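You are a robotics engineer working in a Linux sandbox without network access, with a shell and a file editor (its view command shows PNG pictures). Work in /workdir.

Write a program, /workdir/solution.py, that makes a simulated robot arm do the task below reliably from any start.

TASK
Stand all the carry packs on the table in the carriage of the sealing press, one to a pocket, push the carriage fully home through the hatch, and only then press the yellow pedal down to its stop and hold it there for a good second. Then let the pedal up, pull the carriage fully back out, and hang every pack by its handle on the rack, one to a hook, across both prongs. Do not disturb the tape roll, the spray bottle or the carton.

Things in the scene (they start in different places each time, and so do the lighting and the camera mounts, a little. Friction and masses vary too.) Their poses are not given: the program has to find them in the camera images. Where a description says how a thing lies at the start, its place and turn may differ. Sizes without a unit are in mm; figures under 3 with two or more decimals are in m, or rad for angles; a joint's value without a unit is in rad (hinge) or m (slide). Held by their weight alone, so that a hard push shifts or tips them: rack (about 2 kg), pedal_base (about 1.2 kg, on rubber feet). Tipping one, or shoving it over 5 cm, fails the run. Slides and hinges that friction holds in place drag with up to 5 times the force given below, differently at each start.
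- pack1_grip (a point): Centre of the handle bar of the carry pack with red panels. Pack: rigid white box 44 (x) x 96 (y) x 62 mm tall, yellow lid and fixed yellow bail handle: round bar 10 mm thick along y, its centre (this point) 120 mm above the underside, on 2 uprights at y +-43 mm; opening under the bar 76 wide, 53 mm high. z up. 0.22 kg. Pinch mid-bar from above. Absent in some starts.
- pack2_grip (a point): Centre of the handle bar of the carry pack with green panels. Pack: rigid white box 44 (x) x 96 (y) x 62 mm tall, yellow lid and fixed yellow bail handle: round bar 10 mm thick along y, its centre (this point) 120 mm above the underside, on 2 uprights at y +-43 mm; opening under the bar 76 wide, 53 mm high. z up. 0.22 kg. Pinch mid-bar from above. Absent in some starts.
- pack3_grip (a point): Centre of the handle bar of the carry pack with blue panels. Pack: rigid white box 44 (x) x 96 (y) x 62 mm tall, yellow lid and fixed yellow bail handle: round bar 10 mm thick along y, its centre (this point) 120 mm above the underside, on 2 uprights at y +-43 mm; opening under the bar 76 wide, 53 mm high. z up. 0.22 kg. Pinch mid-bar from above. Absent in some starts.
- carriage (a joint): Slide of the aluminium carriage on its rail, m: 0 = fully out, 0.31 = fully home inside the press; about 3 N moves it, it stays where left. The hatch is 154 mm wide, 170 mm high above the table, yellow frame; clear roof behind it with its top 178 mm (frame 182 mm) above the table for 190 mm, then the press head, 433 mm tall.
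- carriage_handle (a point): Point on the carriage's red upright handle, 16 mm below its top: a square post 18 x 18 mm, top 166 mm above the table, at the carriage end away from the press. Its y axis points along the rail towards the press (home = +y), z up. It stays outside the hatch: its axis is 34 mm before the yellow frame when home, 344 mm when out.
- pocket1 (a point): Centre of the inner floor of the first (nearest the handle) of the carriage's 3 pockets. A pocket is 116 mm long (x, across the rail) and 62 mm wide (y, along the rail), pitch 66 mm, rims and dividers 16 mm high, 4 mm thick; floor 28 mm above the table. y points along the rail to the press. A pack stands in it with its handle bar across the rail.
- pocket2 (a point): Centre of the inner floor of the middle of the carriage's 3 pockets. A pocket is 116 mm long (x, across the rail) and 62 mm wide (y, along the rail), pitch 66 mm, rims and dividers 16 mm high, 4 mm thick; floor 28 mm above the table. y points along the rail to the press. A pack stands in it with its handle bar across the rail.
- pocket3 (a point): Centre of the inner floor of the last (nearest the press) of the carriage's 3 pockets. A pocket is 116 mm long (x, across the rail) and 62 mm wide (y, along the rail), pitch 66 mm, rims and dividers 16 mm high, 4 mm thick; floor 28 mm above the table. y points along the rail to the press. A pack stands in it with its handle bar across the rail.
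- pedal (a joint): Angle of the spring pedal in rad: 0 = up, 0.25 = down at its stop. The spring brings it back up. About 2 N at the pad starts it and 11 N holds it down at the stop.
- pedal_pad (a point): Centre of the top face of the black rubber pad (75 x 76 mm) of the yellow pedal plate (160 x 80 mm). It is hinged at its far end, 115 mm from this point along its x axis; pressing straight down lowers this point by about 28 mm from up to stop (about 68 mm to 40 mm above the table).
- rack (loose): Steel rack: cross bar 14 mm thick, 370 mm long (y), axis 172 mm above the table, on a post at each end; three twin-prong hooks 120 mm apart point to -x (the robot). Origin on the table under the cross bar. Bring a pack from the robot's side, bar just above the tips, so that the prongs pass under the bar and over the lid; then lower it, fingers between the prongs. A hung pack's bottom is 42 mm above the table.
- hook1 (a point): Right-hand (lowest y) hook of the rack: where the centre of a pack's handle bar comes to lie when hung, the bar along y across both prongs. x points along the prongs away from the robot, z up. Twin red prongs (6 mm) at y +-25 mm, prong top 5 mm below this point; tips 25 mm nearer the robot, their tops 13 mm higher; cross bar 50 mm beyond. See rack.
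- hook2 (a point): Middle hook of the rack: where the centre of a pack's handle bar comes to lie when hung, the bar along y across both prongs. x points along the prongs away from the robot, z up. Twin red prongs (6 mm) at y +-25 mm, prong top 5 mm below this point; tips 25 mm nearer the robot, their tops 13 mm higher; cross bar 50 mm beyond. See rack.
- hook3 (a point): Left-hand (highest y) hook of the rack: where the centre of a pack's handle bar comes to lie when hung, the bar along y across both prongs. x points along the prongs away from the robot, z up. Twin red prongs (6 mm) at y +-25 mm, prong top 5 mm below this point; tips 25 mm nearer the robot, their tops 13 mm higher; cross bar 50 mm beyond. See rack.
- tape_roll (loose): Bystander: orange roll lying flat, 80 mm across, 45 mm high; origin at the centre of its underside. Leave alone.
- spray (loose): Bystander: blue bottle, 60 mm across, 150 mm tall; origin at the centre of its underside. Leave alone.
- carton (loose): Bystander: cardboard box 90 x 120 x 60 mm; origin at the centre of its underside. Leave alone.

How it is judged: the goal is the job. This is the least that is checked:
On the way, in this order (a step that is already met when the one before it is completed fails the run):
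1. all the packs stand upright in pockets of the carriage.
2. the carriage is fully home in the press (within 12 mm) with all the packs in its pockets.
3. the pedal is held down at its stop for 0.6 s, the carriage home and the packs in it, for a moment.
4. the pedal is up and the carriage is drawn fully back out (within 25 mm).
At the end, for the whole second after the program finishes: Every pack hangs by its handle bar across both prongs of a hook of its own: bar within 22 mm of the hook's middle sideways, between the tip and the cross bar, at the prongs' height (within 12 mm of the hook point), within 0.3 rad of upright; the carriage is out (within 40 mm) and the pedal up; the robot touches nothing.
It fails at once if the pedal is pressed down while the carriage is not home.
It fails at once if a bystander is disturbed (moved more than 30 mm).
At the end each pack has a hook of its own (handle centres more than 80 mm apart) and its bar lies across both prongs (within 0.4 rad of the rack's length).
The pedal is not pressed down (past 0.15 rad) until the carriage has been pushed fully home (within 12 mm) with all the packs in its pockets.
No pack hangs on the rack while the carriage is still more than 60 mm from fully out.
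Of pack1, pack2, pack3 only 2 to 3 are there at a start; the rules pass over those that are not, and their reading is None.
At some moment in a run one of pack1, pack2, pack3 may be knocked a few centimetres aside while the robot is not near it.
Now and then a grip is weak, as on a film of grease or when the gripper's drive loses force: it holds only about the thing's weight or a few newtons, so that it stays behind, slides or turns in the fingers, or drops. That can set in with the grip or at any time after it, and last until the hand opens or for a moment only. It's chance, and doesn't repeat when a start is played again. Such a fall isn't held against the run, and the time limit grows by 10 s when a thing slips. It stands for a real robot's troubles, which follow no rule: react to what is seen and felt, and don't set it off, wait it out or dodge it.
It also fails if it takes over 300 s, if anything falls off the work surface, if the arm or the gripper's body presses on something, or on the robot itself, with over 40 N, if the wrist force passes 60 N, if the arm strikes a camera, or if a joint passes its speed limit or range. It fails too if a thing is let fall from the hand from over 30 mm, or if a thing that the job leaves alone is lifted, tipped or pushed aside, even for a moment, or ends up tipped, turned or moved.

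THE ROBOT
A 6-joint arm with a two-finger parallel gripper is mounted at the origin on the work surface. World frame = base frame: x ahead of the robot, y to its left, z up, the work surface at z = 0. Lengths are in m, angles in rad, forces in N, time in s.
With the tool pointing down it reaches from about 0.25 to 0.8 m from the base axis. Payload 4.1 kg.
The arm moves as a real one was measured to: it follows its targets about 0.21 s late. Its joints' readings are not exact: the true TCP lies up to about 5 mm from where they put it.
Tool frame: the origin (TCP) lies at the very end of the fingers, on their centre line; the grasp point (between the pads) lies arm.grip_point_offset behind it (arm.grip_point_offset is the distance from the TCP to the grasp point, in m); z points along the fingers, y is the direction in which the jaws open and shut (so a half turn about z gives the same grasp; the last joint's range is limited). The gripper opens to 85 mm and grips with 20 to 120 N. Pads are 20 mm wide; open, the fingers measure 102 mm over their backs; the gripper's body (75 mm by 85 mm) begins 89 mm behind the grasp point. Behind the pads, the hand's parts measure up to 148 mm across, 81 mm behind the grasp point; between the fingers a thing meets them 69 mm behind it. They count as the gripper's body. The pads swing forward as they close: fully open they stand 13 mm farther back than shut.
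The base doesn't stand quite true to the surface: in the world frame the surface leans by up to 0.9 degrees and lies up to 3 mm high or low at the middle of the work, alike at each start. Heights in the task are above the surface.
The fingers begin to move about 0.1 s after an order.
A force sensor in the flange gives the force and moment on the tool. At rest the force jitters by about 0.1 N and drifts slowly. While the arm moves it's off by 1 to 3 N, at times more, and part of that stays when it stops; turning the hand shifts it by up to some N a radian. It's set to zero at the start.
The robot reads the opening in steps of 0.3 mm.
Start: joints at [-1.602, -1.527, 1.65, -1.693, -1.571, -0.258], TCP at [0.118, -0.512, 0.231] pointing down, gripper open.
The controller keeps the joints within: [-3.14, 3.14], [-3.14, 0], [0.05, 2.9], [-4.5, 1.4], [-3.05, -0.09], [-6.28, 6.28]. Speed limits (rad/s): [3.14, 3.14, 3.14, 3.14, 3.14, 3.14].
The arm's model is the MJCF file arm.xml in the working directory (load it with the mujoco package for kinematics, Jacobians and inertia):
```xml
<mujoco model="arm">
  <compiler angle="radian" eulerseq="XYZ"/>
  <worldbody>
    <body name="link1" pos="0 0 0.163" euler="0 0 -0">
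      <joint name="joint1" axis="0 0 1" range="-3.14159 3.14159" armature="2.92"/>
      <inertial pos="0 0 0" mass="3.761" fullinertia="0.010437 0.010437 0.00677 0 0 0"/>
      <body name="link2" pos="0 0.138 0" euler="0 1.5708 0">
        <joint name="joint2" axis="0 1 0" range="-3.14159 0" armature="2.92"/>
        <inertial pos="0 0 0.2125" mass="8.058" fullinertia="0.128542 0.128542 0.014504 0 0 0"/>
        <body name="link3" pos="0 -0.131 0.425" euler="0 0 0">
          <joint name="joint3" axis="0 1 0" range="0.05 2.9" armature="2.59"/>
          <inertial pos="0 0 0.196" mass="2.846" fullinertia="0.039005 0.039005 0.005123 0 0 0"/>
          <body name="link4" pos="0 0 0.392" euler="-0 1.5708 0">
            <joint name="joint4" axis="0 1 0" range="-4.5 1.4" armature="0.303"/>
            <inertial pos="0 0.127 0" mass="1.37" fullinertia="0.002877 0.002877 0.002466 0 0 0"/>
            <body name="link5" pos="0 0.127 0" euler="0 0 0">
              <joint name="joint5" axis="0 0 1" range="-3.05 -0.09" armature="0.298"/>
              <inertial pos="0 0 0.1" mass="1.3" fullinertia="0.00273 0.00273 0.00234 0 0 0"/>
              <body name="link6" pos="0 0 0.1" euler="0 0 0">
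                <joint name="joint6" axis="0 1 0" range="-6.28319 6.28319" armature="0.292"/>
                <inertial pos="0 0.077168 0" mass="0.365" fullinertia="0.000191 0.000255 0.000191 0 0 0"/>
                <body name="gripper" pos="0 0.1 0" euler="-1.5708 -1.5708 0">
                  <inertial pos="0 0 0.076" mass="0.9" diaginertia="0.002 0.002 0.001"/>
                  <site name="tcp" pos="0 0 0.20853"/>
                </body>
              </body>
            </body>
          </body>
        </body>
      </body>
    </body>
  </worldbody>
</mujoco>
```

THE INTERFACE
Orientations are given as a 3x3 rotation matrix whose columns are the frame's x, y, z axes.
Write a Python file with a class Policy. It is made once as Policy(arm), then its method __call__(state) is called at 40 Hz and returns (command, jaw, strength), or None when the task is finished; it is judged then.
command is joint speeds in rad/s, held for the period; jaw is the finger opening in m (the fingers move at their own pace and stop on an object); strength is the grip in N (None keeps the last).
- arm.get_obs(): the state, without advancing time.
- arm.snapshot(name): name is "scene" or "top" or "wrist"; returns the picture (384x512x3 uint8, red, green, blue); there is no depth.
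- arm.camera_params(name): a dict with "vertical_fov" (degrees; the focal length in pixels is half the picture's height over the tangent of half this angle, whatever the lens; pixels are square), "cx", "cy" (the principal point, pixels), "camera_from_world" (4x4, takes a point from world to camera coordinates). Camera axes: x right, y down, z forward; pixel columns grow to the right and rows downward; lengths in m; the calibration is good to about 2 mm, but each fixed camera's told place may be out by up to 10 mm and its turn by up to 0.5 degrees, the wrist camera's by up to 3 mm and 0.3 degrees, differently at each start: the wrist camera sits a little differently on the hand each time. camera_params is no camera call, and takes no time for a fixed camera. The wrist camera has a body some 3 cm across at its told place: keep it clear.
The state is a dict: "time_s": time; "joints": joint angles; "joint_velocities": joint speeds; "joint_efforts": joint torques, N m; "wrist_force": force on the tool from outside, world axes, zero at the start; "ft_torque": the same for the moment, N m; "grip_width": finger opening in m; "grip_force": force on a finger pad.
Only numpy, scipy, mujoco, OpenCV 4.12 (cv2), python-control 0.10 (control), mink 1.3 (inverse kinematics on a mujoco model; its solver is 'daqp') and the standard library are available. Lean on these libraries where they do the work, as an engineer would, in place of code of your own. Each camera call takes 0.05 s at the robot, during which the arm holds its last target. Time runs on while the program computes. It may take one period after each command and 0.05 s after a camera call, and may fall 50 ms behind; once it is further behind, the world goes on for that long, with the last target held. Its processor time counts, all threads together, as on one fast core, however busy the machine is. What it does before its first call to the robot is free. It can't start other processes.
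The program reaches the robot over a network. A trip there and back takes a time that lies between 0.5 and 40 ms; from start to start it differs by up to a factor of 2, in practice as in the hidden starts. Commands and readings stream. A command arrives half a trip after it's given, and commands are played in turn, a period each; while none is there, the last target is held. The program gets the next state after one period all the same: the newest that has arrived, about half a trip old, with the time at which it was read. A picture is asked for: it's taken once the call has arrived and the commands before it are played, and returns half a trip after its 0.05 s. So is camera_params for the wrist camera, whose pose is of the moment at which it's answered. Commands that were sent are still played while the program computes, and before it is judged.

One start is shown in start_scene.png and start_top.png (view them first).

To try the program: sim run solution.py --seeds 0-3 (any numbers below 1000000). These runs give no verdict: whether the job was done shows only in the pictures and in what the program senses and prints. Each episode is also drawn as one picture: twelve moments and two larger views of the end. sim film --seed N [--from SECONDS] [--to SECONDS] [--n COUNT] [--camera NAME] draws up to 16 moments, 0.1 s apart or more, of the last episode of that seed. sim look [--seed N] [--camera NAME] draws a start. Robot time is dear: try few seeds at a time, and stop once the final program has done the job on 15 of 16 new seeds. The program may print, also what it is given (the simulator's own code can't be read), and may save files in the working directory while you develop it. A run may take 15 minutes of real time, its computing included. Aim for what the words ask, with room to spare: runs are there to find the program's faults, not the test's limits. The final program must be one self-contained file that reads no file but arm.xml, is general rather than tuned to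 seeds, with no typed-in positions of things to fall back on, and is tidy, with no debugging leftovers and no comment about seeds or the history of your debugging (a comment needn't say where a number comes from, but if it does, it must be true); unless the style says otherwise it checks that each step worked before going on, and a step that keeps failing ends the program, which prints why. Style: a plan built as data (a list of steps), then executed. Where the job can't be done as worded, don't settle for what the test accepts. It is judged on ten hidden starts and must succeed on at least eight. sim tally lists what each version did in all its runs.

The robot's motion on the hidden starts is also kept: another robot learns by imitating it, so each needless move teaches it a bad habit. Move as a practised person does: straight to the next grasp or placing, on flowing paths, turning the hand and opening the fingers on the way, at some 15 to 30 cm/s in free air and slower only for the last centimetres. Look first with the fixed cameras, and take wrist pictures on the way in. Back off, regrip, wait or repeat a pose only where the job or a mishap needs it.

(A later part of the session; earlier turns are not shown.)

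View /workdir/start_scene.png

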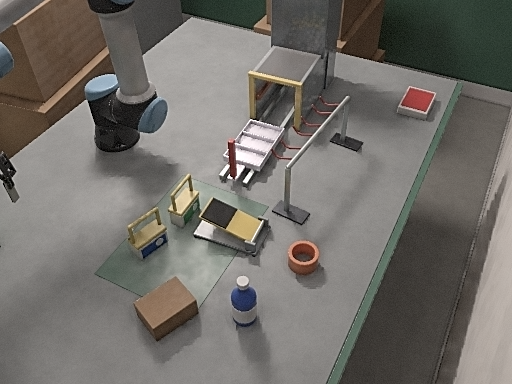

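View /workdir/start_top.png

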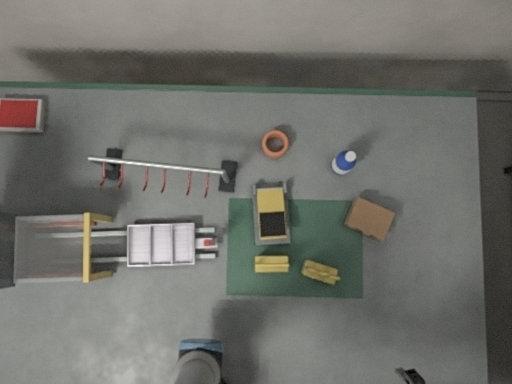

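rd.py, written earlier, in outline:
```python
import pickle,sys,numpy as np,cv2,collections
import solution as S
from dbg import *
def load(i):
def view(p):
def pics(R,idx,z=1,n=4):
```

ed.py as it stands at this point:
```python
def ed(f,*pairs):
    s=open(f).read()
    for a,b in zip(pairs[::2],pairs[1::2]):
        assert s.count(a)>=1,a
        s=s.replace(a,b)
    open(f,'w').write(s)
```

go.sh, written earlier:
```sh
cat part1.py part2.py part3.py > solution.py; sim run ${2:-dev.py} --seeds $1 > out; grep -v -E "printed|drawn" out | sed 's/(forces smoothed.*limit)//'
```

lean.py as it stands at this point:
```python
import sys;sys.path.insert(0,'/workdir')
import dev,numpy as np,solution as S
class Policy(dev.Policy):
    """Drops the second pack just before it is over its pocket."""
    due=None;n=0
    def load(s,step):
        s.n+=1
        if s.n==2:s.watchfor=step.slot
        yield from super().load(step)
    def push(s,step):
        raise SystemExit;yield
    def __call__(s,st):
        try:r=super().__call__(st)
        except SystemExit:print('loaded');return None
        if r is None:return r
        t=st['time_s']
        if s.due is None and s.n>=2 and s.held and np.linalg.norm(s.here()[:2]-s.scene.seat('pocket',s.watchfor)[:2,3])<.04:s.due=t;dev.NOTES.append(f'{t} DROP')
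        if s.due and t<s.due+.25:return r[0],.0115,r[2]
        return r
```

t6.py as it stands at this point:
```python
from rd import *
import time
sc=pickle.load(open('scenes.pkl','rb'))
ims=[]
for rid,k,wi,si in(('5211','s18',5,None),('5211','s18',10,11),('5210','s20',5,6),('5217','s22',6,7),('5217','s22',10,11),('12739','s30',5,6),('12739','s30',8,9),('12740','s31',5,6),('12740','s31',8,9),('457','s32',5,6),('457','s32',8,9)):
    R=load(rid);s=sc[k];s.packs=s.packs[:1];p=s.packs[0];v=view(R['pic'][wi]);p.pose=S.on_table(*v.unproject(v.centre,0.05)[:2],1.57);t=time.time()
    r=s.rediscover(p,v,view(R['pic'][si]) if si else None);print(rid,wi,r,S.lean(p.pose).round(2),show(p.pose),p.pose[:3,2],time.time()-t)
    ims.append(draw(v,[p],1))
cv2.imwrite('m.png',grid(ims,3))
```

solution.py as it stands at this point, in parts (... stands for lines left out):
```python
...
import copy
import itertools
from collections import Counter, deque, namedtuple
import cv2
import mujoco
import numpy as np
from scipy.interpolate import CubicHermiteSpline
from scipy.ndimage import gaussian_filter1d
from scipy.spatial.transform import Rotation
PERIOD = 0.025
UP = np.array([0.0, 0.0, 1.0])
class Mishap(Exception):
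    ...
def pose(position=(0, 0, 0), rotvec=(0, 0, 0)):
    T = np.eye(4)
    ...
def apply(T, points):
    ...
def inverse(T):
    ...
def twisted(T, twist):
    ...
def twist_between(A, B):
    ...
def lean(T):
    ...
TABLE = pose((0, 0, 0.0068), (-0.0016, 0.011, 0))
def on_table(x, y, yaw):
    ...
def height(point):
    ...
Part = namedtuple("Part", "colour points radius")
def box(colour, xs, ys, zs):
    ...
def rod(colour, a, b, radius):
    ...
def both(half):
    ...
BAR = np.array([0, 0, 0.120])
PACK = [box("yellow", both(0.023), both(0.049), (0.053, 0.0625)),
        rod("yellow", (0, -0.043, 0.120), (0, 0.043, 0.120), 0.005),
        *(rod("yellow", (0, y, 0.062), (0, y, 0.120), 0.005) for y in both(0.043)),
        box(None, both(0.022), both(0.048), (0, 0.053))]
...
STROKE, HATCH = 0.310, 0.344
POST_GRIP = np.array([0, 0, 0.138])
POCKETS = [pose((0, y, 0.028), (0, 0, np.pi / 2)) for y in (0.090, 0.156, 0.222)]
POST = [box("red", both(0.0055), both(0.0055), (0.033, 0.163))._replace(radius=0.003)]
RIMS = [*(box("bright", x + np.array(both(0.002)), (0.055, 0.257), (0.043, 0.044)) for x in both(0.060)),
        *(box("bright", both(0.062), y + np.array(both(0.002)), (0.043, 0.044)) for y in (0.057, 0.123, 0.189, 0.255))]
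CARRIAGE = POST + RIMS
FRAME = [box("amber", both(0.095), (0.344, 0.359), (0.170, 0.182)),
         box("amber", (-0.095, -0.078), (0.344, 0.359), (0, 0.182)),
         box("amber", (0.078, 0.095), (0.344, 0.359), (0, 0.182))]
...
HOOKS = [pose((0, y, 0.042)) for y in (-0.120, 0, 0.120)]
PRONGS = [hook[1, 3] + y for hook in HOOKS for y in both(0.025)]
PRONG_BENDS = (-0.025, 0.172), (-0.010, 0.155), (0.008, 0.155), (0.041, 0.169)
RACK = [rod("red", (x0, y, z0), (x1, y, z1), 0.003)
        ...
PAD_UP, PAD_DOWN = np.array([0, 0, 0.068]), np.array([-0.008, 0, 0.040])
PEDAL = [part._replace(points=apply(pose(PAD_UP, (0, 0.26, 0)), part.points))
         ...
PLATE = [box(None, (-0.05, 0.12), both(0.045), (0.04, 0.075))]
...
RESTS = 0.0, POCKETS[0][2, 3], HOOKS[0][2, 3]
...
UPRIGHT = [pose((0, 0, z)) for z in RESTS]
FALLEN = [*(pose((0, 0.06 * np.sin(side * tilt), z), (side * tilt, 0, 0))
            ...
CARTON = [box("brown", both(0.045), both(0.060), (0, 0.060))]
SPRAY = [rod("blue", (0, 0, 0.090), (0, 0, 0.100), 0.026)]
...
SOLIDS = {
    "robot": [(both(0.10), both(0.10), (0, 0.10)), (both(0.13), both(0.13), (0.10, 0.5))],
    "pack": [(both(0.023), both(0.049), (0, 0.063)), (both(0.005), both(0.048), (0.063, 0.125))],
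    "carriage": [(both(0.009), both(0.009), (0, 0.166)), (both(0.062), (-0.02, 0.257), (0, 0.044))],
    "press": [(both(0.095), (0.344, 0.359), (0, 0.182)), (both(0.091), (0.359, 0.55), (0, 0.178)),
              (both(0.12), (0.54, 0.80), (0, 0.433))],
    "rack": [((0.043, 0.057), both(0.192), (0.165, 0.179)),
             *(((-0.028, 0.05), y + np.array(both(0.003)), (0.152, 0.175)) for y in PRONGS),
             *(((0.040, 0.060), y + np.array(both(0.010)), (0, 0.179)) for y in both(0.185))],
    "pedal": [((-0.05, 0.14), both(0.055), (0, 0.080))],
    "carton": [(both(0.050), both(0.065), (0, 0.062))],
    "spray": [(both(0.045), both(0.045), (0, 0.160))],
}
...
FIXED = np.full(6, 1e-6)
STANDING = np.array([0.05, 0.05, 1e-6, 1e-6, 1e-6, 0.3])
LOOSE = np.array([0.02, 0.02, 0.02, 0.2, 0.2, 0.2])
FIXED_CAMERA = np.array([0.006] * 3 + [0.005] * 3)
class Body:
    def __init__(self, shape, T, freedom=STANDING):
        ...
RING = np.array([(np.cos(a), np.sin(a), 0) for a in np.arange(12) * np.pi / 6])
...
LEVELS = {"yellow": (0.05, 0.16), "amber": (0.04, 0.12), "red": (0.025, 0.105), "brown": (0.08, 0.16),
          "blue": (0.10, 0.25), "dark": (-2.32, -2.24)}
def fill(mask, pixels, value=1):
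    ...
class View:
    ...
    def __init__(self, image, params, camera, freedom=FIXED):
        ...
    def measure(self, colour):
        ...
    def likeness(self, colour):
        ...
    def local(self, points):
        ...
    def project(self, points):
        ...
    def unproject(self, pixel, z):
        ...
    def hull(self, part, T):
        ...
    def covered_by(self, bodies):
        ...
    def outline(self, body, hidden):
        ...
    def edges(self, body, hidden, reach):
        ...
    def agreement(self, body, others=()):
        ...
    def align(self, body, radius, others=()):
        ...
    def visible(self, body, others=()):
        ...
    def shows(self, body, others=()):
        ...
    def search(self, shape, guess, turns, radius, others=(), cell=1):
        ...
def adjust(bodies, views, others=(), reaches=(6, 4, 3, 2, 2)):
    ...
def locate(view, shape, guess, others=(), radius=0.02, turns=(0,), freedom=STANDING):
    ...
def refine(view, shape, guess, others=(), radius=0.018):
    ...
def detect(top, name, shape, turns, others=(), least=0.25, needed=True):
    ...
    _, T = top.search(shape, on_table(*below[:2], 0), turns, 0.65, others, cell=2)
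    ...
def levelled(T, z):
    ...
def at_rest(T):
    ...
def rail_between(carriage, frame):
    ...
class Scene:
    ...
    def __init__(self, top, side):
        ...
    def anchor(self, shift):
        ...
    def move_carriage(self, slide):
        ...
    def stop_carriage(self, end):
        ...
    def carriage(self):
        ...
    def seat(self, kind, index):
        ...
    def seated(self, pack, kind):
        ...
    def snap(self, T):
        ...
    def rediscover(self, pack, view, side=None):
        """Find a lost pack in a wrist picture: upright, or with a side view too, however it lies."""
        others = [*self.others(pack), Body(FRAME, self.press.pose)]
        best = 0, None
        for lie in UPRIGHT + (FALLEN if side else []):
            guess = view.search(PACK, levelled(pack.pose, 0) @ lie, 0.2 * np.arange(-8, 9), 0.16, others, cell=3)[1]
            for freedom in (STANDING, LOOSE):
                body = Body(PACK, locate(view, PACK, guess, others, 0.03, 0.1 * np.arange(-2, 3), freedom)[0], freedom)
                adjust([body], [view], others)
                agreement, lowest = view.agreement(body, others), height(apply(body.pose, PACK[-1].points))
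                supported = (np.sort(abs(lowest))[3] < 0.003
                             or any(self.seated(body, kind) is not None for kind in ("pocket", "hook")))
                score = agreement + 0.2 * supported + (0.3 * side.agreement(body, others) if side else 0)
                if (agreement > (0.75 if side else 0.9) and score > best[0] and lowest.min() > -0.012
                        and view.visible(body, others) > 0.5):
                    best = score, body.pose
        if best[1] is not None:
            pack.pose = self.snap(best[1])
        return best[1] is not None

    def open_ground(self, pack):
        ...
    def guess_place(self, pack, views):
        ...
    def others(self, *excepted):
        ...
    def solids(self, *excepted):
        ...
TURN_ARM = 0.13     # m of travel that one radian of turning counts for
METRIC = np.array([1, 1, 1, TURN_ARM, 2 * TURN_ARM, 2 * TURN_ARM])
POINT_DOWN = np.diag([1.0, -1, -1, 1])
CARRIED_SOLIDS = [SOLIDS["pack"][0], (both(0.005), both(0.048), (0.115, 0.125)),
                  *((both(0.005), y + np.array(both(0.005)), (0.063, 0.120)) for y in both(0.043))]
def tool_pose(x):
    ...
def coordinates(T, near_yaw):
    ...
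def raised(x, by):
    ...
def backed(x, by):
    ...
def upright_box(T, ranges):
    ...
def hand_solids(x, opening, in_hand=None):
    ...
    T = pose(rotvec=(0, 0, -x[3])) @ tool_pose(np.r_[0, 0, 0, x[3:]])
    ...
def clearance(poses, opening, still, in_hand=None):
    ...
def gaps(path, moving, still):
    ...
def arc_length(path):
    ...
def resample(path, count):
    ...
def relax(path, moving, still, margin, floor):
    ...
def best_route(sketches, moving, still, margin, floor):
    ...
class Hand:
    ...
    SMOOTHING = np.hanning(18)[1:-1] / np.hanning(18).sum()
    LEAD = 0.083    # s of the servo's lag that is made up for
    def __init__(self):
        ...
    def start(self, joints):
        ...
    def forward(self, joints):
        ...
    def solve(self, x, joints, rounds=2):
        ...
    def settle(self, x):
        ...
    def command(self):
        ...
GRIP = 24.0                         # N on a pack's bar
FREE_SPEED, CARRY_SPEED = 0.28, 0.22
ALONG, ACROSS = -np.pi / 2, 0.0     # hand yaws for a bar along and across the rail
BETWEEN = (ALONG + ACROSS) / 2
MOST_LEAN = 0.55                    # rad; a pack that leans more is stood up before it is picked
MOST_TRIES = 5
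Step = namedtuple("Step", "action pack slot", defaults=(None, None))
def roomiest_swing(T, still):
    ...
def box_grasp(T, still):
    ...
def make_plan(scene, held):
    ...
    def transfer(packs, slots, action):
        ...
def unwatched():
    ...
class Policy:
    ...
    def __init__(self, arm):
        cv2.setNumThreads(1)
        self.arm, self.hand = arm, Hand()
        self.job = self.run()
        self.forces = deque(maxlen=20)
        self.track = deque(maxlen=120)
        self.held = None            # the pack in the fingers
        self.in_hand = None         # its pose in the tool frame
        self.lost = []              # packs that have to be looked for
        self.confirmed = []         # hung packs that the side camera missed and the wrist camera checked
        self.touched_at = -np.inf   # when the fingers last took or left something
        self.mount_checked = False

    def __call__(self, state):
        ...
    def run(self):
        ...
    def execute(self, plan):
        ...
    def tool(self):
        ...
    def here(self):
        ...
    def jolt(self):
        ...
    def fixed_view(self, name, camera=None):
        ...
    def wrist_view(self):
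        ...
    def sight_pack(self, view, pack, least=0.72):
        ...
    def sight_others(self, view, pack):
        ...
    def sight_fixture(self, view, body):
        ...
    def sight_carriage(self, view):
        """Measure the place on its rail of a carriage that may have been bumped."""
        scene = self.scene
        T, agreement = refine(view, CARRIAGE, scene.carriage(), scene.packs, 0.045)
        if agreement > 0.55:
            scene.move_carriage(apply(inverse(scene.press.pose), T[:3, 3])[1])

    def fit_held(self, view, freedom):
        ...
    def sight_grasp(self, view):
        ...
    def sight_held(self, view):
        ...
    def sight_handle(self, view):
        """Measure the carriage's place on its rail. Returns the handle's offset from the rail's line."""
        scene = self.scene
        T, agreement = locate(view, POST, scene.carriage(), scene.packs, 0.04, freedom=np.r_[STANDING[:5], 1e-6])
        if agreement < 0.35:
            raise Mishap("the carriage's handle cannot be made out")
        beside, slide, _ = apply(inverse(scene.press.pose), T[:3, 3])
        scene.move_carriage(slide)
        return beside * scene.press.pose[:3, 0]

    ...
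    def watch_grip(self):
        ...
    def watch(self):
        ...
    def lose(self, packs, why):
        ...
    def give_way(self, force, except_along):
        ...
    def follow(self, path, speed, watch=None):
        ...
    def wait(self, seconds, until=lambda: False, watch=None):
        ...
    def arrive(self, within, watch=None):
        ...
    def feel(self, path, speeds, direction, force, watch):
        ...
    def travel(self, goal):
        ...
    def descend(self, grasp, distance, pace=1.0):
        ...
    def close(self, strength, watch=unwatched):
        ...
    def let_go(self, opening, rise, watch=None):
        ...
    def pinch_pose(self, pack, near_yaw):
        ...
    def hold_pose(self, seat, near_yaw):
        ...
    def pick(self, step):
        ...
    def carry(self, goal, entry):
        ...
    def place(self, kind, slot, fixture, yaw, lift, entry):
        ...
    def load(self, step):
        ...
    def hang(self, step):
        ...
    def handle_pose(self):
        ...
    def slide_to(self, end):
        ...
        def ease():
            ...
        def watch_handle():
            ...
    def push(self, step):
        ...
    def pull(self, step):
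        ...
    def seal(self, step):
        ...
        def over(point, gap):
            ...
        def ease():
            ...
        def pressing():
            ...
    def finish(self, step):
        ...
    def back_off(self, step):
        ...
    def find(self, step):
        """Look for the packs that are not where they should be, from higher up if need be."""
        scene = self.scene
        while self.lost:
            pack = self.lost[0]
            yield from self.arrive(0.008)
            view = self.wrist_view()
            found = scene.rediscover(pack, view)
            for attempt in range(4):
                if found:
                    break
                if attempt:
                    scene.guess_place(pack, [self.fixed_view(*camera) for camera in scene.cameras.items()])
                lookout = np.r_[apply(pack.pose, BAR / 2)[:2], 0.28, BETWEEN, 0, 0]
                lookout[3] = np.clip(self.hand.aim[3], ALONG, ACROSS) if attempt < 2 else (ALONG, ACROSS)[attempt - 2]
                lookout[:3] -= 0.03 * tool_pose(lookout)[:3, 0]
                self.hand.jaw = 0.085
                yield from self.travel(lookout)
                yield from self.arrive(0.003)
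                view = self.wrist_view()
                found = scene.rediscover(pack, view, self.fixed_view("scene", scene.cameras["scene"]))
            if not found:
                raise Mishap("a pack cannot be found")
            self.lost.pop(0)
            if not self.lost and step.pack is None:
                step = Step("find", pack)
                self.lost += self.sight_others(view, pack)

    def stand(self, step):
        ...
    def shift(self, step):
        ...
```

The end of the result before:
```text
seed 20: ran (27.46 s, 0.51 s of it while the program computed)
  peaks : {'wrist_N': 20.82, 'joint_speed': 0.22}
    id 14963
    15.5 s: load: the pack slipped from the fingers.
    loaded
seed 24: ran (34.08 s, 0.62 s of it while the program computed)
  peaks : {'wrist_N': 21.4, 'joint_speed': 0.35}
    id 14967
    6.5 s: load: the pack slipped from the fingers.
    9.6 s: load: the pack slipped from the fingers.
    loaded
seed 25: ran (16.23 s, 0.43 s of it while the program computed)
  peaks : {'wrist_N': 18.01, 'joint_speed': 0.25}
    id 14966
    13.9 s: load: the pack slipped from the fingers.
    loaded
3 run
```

```bash
cd /workdir && sed -i 's/<\.04:/<s.d:/; s/due=None;n=0/due=None;n=0;d=np.random.default_rng().uniform(.05,.075)/' lean.py && sh go.sh 20,25,26 lean.py; for i in $(grep -o "id [0-9]*" out | cut -c4-); do python rd.py $i | awk '/REDISCOVER|^[0-9]|feel/' | tail -n +6; echo; done
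```

```text
seed 20: ran (31.41 s, 0.45 s of it while the program computed)
  peaks : {'wrist_N': 20.82, 'joint_speed': 0.22}
    id 18547
    15.4 s: load: the pack slipped from the fingers.
    loaded
seed 25: ran (20.74 s, 1.42 s of it while the program computed)
  peaks : {'wrist_N': 17.63, 'joint_speed': 0.24}
    id 18551
    11.8 s: load: the pack slipped from the fingers.
    16.7 s: load: the pack slipped from the fingers.
    loaded
seed 26: ran (17.12 s, 0.43 s of it while the program computed)
  peaks : {'wrist_N': 17.93, 'joint_speed': 0.29}
    id 18548
    14.8 s: load: the pack slipped from the fingers.
    loaded
3 run
15.2167 DROP
15.4 s: load: the pack slipped from the fingers.
15.4 back_off  None
15.9 find  None
   REDISCOVER True lean=0.02 [0.407 0.173 0.042] u=[-0.02  0.01  1.  ]
16.3 pick 1 None
18.3 load 1 1
   19.93 feel True to-end=[-0.1 -0.   4.7]
20.4 pick 2 None
24.4 load 2 0
   29.60 feel True to-end=[-0.1  0.   7.3]

11.8 s: load: the pack slipped from the fingers.
11.8 back_off  None
12.2 find  None
   REDISCOVER True lean=0.01 [ 0.393 -0.301  0.003] u=[0.01 0.   1.  ]
12.6 pick 1 None
14.1 load 1 0
16.5583 DROP
16.7 s: load: the pack slipped from the fingers.
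16.7 back_off  None
17.2 find  None
   REDISCOVER False lean=0.01 [0.388 0.021 0.061] u=[0.01 0.   1.  ]

14.6167 DROP
14.8 s: load: the pack slipped from the fingers.
14.8 back_off  None
15.3 find  None
```

```bash
cd /workdir && python - <<'E'
from rd import *
ims=[]
for i in (18551,18548,14966):
    R=load(i);p=[p for p in R['pic'] if p['pose'][2,3]<.6][-1];ims.append(p['im'][:,:,::-1])
cv2.imwrite('m.png',np.hstack(ims))
E
```

View /workdir/m.png

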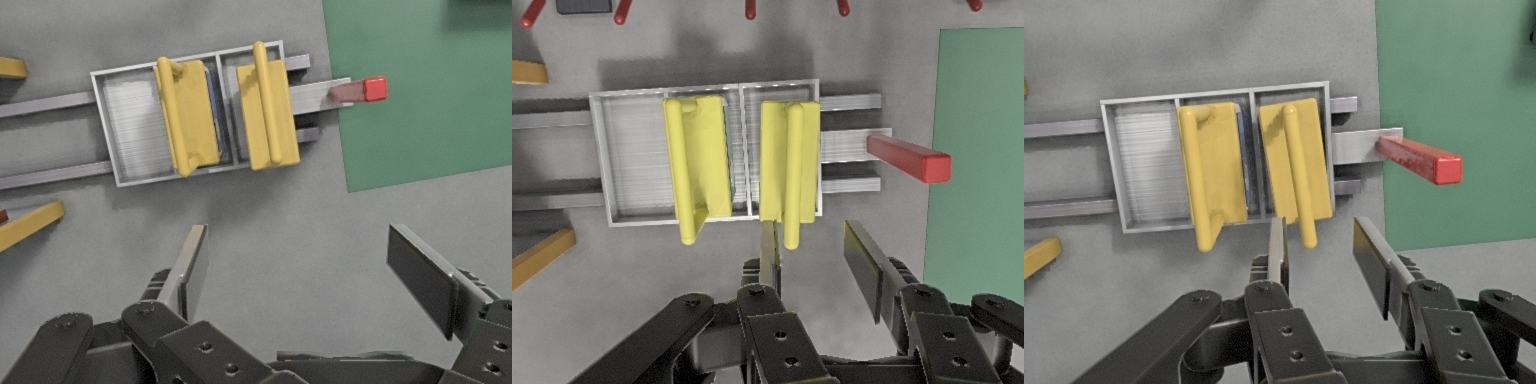

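```bash
cd /workdir && cat > t8.py <<'E'
from rd import *
sc=pickle.load(open('scenes.pkl','rb'))['s0']
for i in (18551,18548,14966):
    R=load(i);k=[k for k,p in enumerate(R['pic']) if p['pose'][2,3]<.6][-1];v=view(R['pic'][k])
    l=[l for l in R['loc'] if l[1]=='press'][-1];sl=l[2][3][1][:,1].mean();C=l[4]@S.pose((0,sl,0))
    o=[S.Body(S.PACK,C@S.POCKETS[1])];seat=C@S.POCKETS[0]
    for lie in (np.eye(4),S.pose((0,.018,.008),(.3,0,0)),S.pose((0,-.018,.008),(-.3,0,0))):
      for f in (S.STANDING,S.LOOSE):
        b=S.Body(S.PACK,S.locate(v,S.PACK,seat@lie,o,.03,.1*np.arange(-2,3),f)[0],f);S.adjust([b],[v],o)
        _,_,off,w=v.edges(b,v.covered_by(o),5)
        print(i,f[2],round(v.agreement(b,o),2),round(np.mean(abs(off)<1),2),show(S.inverse(seat)@b.pose))
E
python t8.py
```

```text
Traceback (most recent call last):
  File "/workdir/t8.py", line 2, in <module>
    sc=pickle.load(open('scenes.pkl','rb'))['s0']
       ~~~~~~~~~~~~~~~~~~~~~~~~~~~~~~~~~~~~^^^^^^
KeyError: 's0'
```

```bash
cd /workdir && sed -i 2d t8.py && python t8.py
```

```text
18551 1e-06 0.8 0.65 [-0.0086  0.0095 -0.     -0.      0.      0.0041]
18551 0.02 1.0 0.98 [-0.0085  0.0205  0.0067  0.2027  0.0006  0.0015]
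18551 1e-06 0.9 0.87 [-0.0085  0.0254  0.008   0.3    -0.0003 -0.0017]
18551 0.02 1.0 0.98 [-0.0086  0.0207  0.0067  0.2048  0.0016  0.0014]
18551 1e-06 0.62 0.43 [-0.0084 -0.0067  0.008  -0.3    -0.0006  0.0041]
18551 0.02 0.9 0.81 [-0.0086  0.0149  0.0039  0.097   0.0015  0.0026]
18548 1e-06 1.0 0.95 [-0.006   0.0072 -0.     -0.      0.0002 -0.0837]
18548 0.02 1.0 0.98 [-0.0058  0.006  -0.0022 -0.0236 -0.0048 -0.0857]
18548 1e-06 0.61 0.48 [-0.0038  0.0233  0.008   0.2997 -0.0158 -0.1042]
18548 0.02 0.97 0.93 [-0.0053  0.0083 -0.0021  0.0178 -0.0116 -0.0893]
18548 1e-06 0.72 0.61 [-0.0073 -0.0107  0.008  -0.2999  0.0118 -0.0764]
18548 0.02 1.0 0.98 [-0.0058  0.006  -0.0022 -0.023  -0.0046 -0.0855]
14966 1e-06 0.99 0.91 [-0.0002  0.0014  0.      0.     -0.0002  0.0817]
14966 0.02 1.0 0.97 [-0.0001  0.0001 -0.0022 -0.0251 -0.0012  0.0827]
14966 1e-06 0.56 0.54 [-0.0008  0.0178  0.008   0.3     0.0092  0.0637]
14966 0.02 0.96 0.89 [-0.0002  0.0027 -0.0019  0.0232 -0.0011  0.0796]
14966 1e-06 0.73 0.58 [ 0.0015 -0.0165  0.008  -0.2998 -0.0134  0.0878]
14966 0.02 1.0 0.97 [-0.0001  0.     -0.0022 -0.0257 -0.0012  0.0827]
```

```bash
cd /workdir && cat > e.py <<'E'
from ed import ed
ed('part1.py','''                body = Body(PACK, locate(view, PACK, guess, others, 0.03, 0.1 * np.arange(-2, 3), freedom)[0], freedom)
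                adjust([body], [view], others)
                agreement, lowest = view.agreement(body, others), height(apply(body.pose, PACK[-1].points))
                supported = (np.sort(abs(lowest))[3] < 0.003
                             or any(self.seated(body, kind) is not None for kind in ("pocket", "hook")))
                score = agreement + 0.2 * supported + (0.3 * side.agreement(body, others) if side else 0)
                if (agreement > (0.75 if side else 0.9) and score > best[0] and lowest.min() > -0.012
                        and view.visible(body, others) > 0.5):
                    best = score, body.pose
''','''                T, _ = locate(view, PACK, guess, others, 0.03, 0.1 * np.arange(-2, 3), freedom)
                body = Body(PACK, T, freedom)
                adjust([body], [view], others)
                agreement, corners = view.agreement(body, others), height(apply(body.pose, PACK[-1].points))
                # One picture tells depth poorly, so lying flat on the table is preferred to floating.
                flat = lean(body.pose) > 1 and np.sum(abs(corners) < 0.003) == 4
                score = agreement + 0.2 * flat + (0.1 * side.agreement(body, others) if side else 0)
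                if (agreement > (0.75 if side else 0.9) and score > best[0] and corners.min() > -0.012
                        and view.visible(body, others) > 0.5):
                    best = score, body.pose
''')
ed('part3.py','''            if not self.lost and step.pack is None:
                step = Step("find", pack)
                self.lost += self.sight_others(view, pack)
''','''            if not self.lost and not others_checked:
                others_checked = True
                self.lost += self.sight_others(view, pack)
''','''        scene = self.scene
        while self.lost:''','''        scene, others_checked = self.scene, False
        while self.lost:''','''        self.touched_at = -np.inf ''','''        self.depth_bias = 0.0       # how far the camera sees it off that pose, along its z, when just pinched
        self.touched_at = -np.inf ''')
ed('t6.py',"('457','s32',8,9)","('457','s32',8,9),('6219','s20',14,15),('6219','s20',20,21)")
E
python e.py; cat part?.py > solution.py; python t6.py; awk 'length>120{print FILENAME": "FNR": "length}' part?.py; python -m pyflakes solution.py 2>&1 | head; wc -l solution.py; for n in $(grep -oP "^\s*def \K\w+|^[A-Z_]+(?= =)" solution.py | sort -u); do c=$(grep -cw $n solution.py); [ $c -lt 2 ] && echo unused $n; done
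```

```text
5211 5 True 0.01 [0.4119 0.2519 0.0299 0.0068 0.0101 1.4684] [0.011  0.0016 0.9999] 0.15108466148376465
5211 10 True 0.01 [0.4127 0.2531 0.0299 0.0067 0.0101 1.4596] [0.011  0.0016 0.9999] 0.8182520866394043
5210 5 True 1.81 [ 0.4959  0.2343  0.0639 -1.3166  1.4224  1.0356] [ 0.0763  0.9692 -0.2342] 0.8216400146484375
5217 6 True 0.3 [ 0.4318  0.1518  0.0417  0.2948 -0.0883  0.8564] [ 0.0411 -0.291   0.9558] 0.8659396171569824
5217 10 True 0.29 [ 0.4317  0.1512  0.0424  0.2864 -0.0776  0.8619] [ 0.0478 -0.2795  0.9589] 0.8461487293243408
12739 5 True 1.56 [ 0.3372 -0.0901  0.0262  0.2992 -1.5388  0.2986] [-0.928  -0.3724  0.0108] 0.8449304103851318
12739 8 True 1.56 [ 0.3373 -0.0904  0.0262  0.3003 -1.5387  0.2997] [-0.9275 -0.3737  0.0108] 0.848076343536377
12740 5 True 1.58 [ 0.2451 -0.0954  0.0273  2.163  -0.1402  2.1397] [ 0.9911 -0.1325 -0.0106] 0.8458311557769775
12740 8 True 1.58 [ 0.1618 -0.0823  0.0282  2.1582 -0.1495  2.135 ] [ 0.9899 -0.1413 -0.0106] 0.8441545963287354
457 5 True 1.56 [ 0.3688 -0.1308  0.026   0.568  -1.4847  0.5634] [-0.749  -0.6625  0.009 ] 0.8159370422363281
457 8 True 1.56 [ 0.3697 -0.1309  0.026   0.5687 -1.4845  0.5641] [-0.7484 -0.6632  0.009 ] 0.8343920707702637
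6219 14 True 0.02 [0.4264 0.2555 0.0251 0.0004 0.019  1.469 ] [0.0131 0.0113 0.9999] 0.7946226596832275
6219 20 False 0.01 [0.3529 0.2416 0.0025 0.0074 0.0099 1.57  ] [0.011  0.0016 0.9999] 0.8022680282592773
1400 solution.py
unused __call__
```

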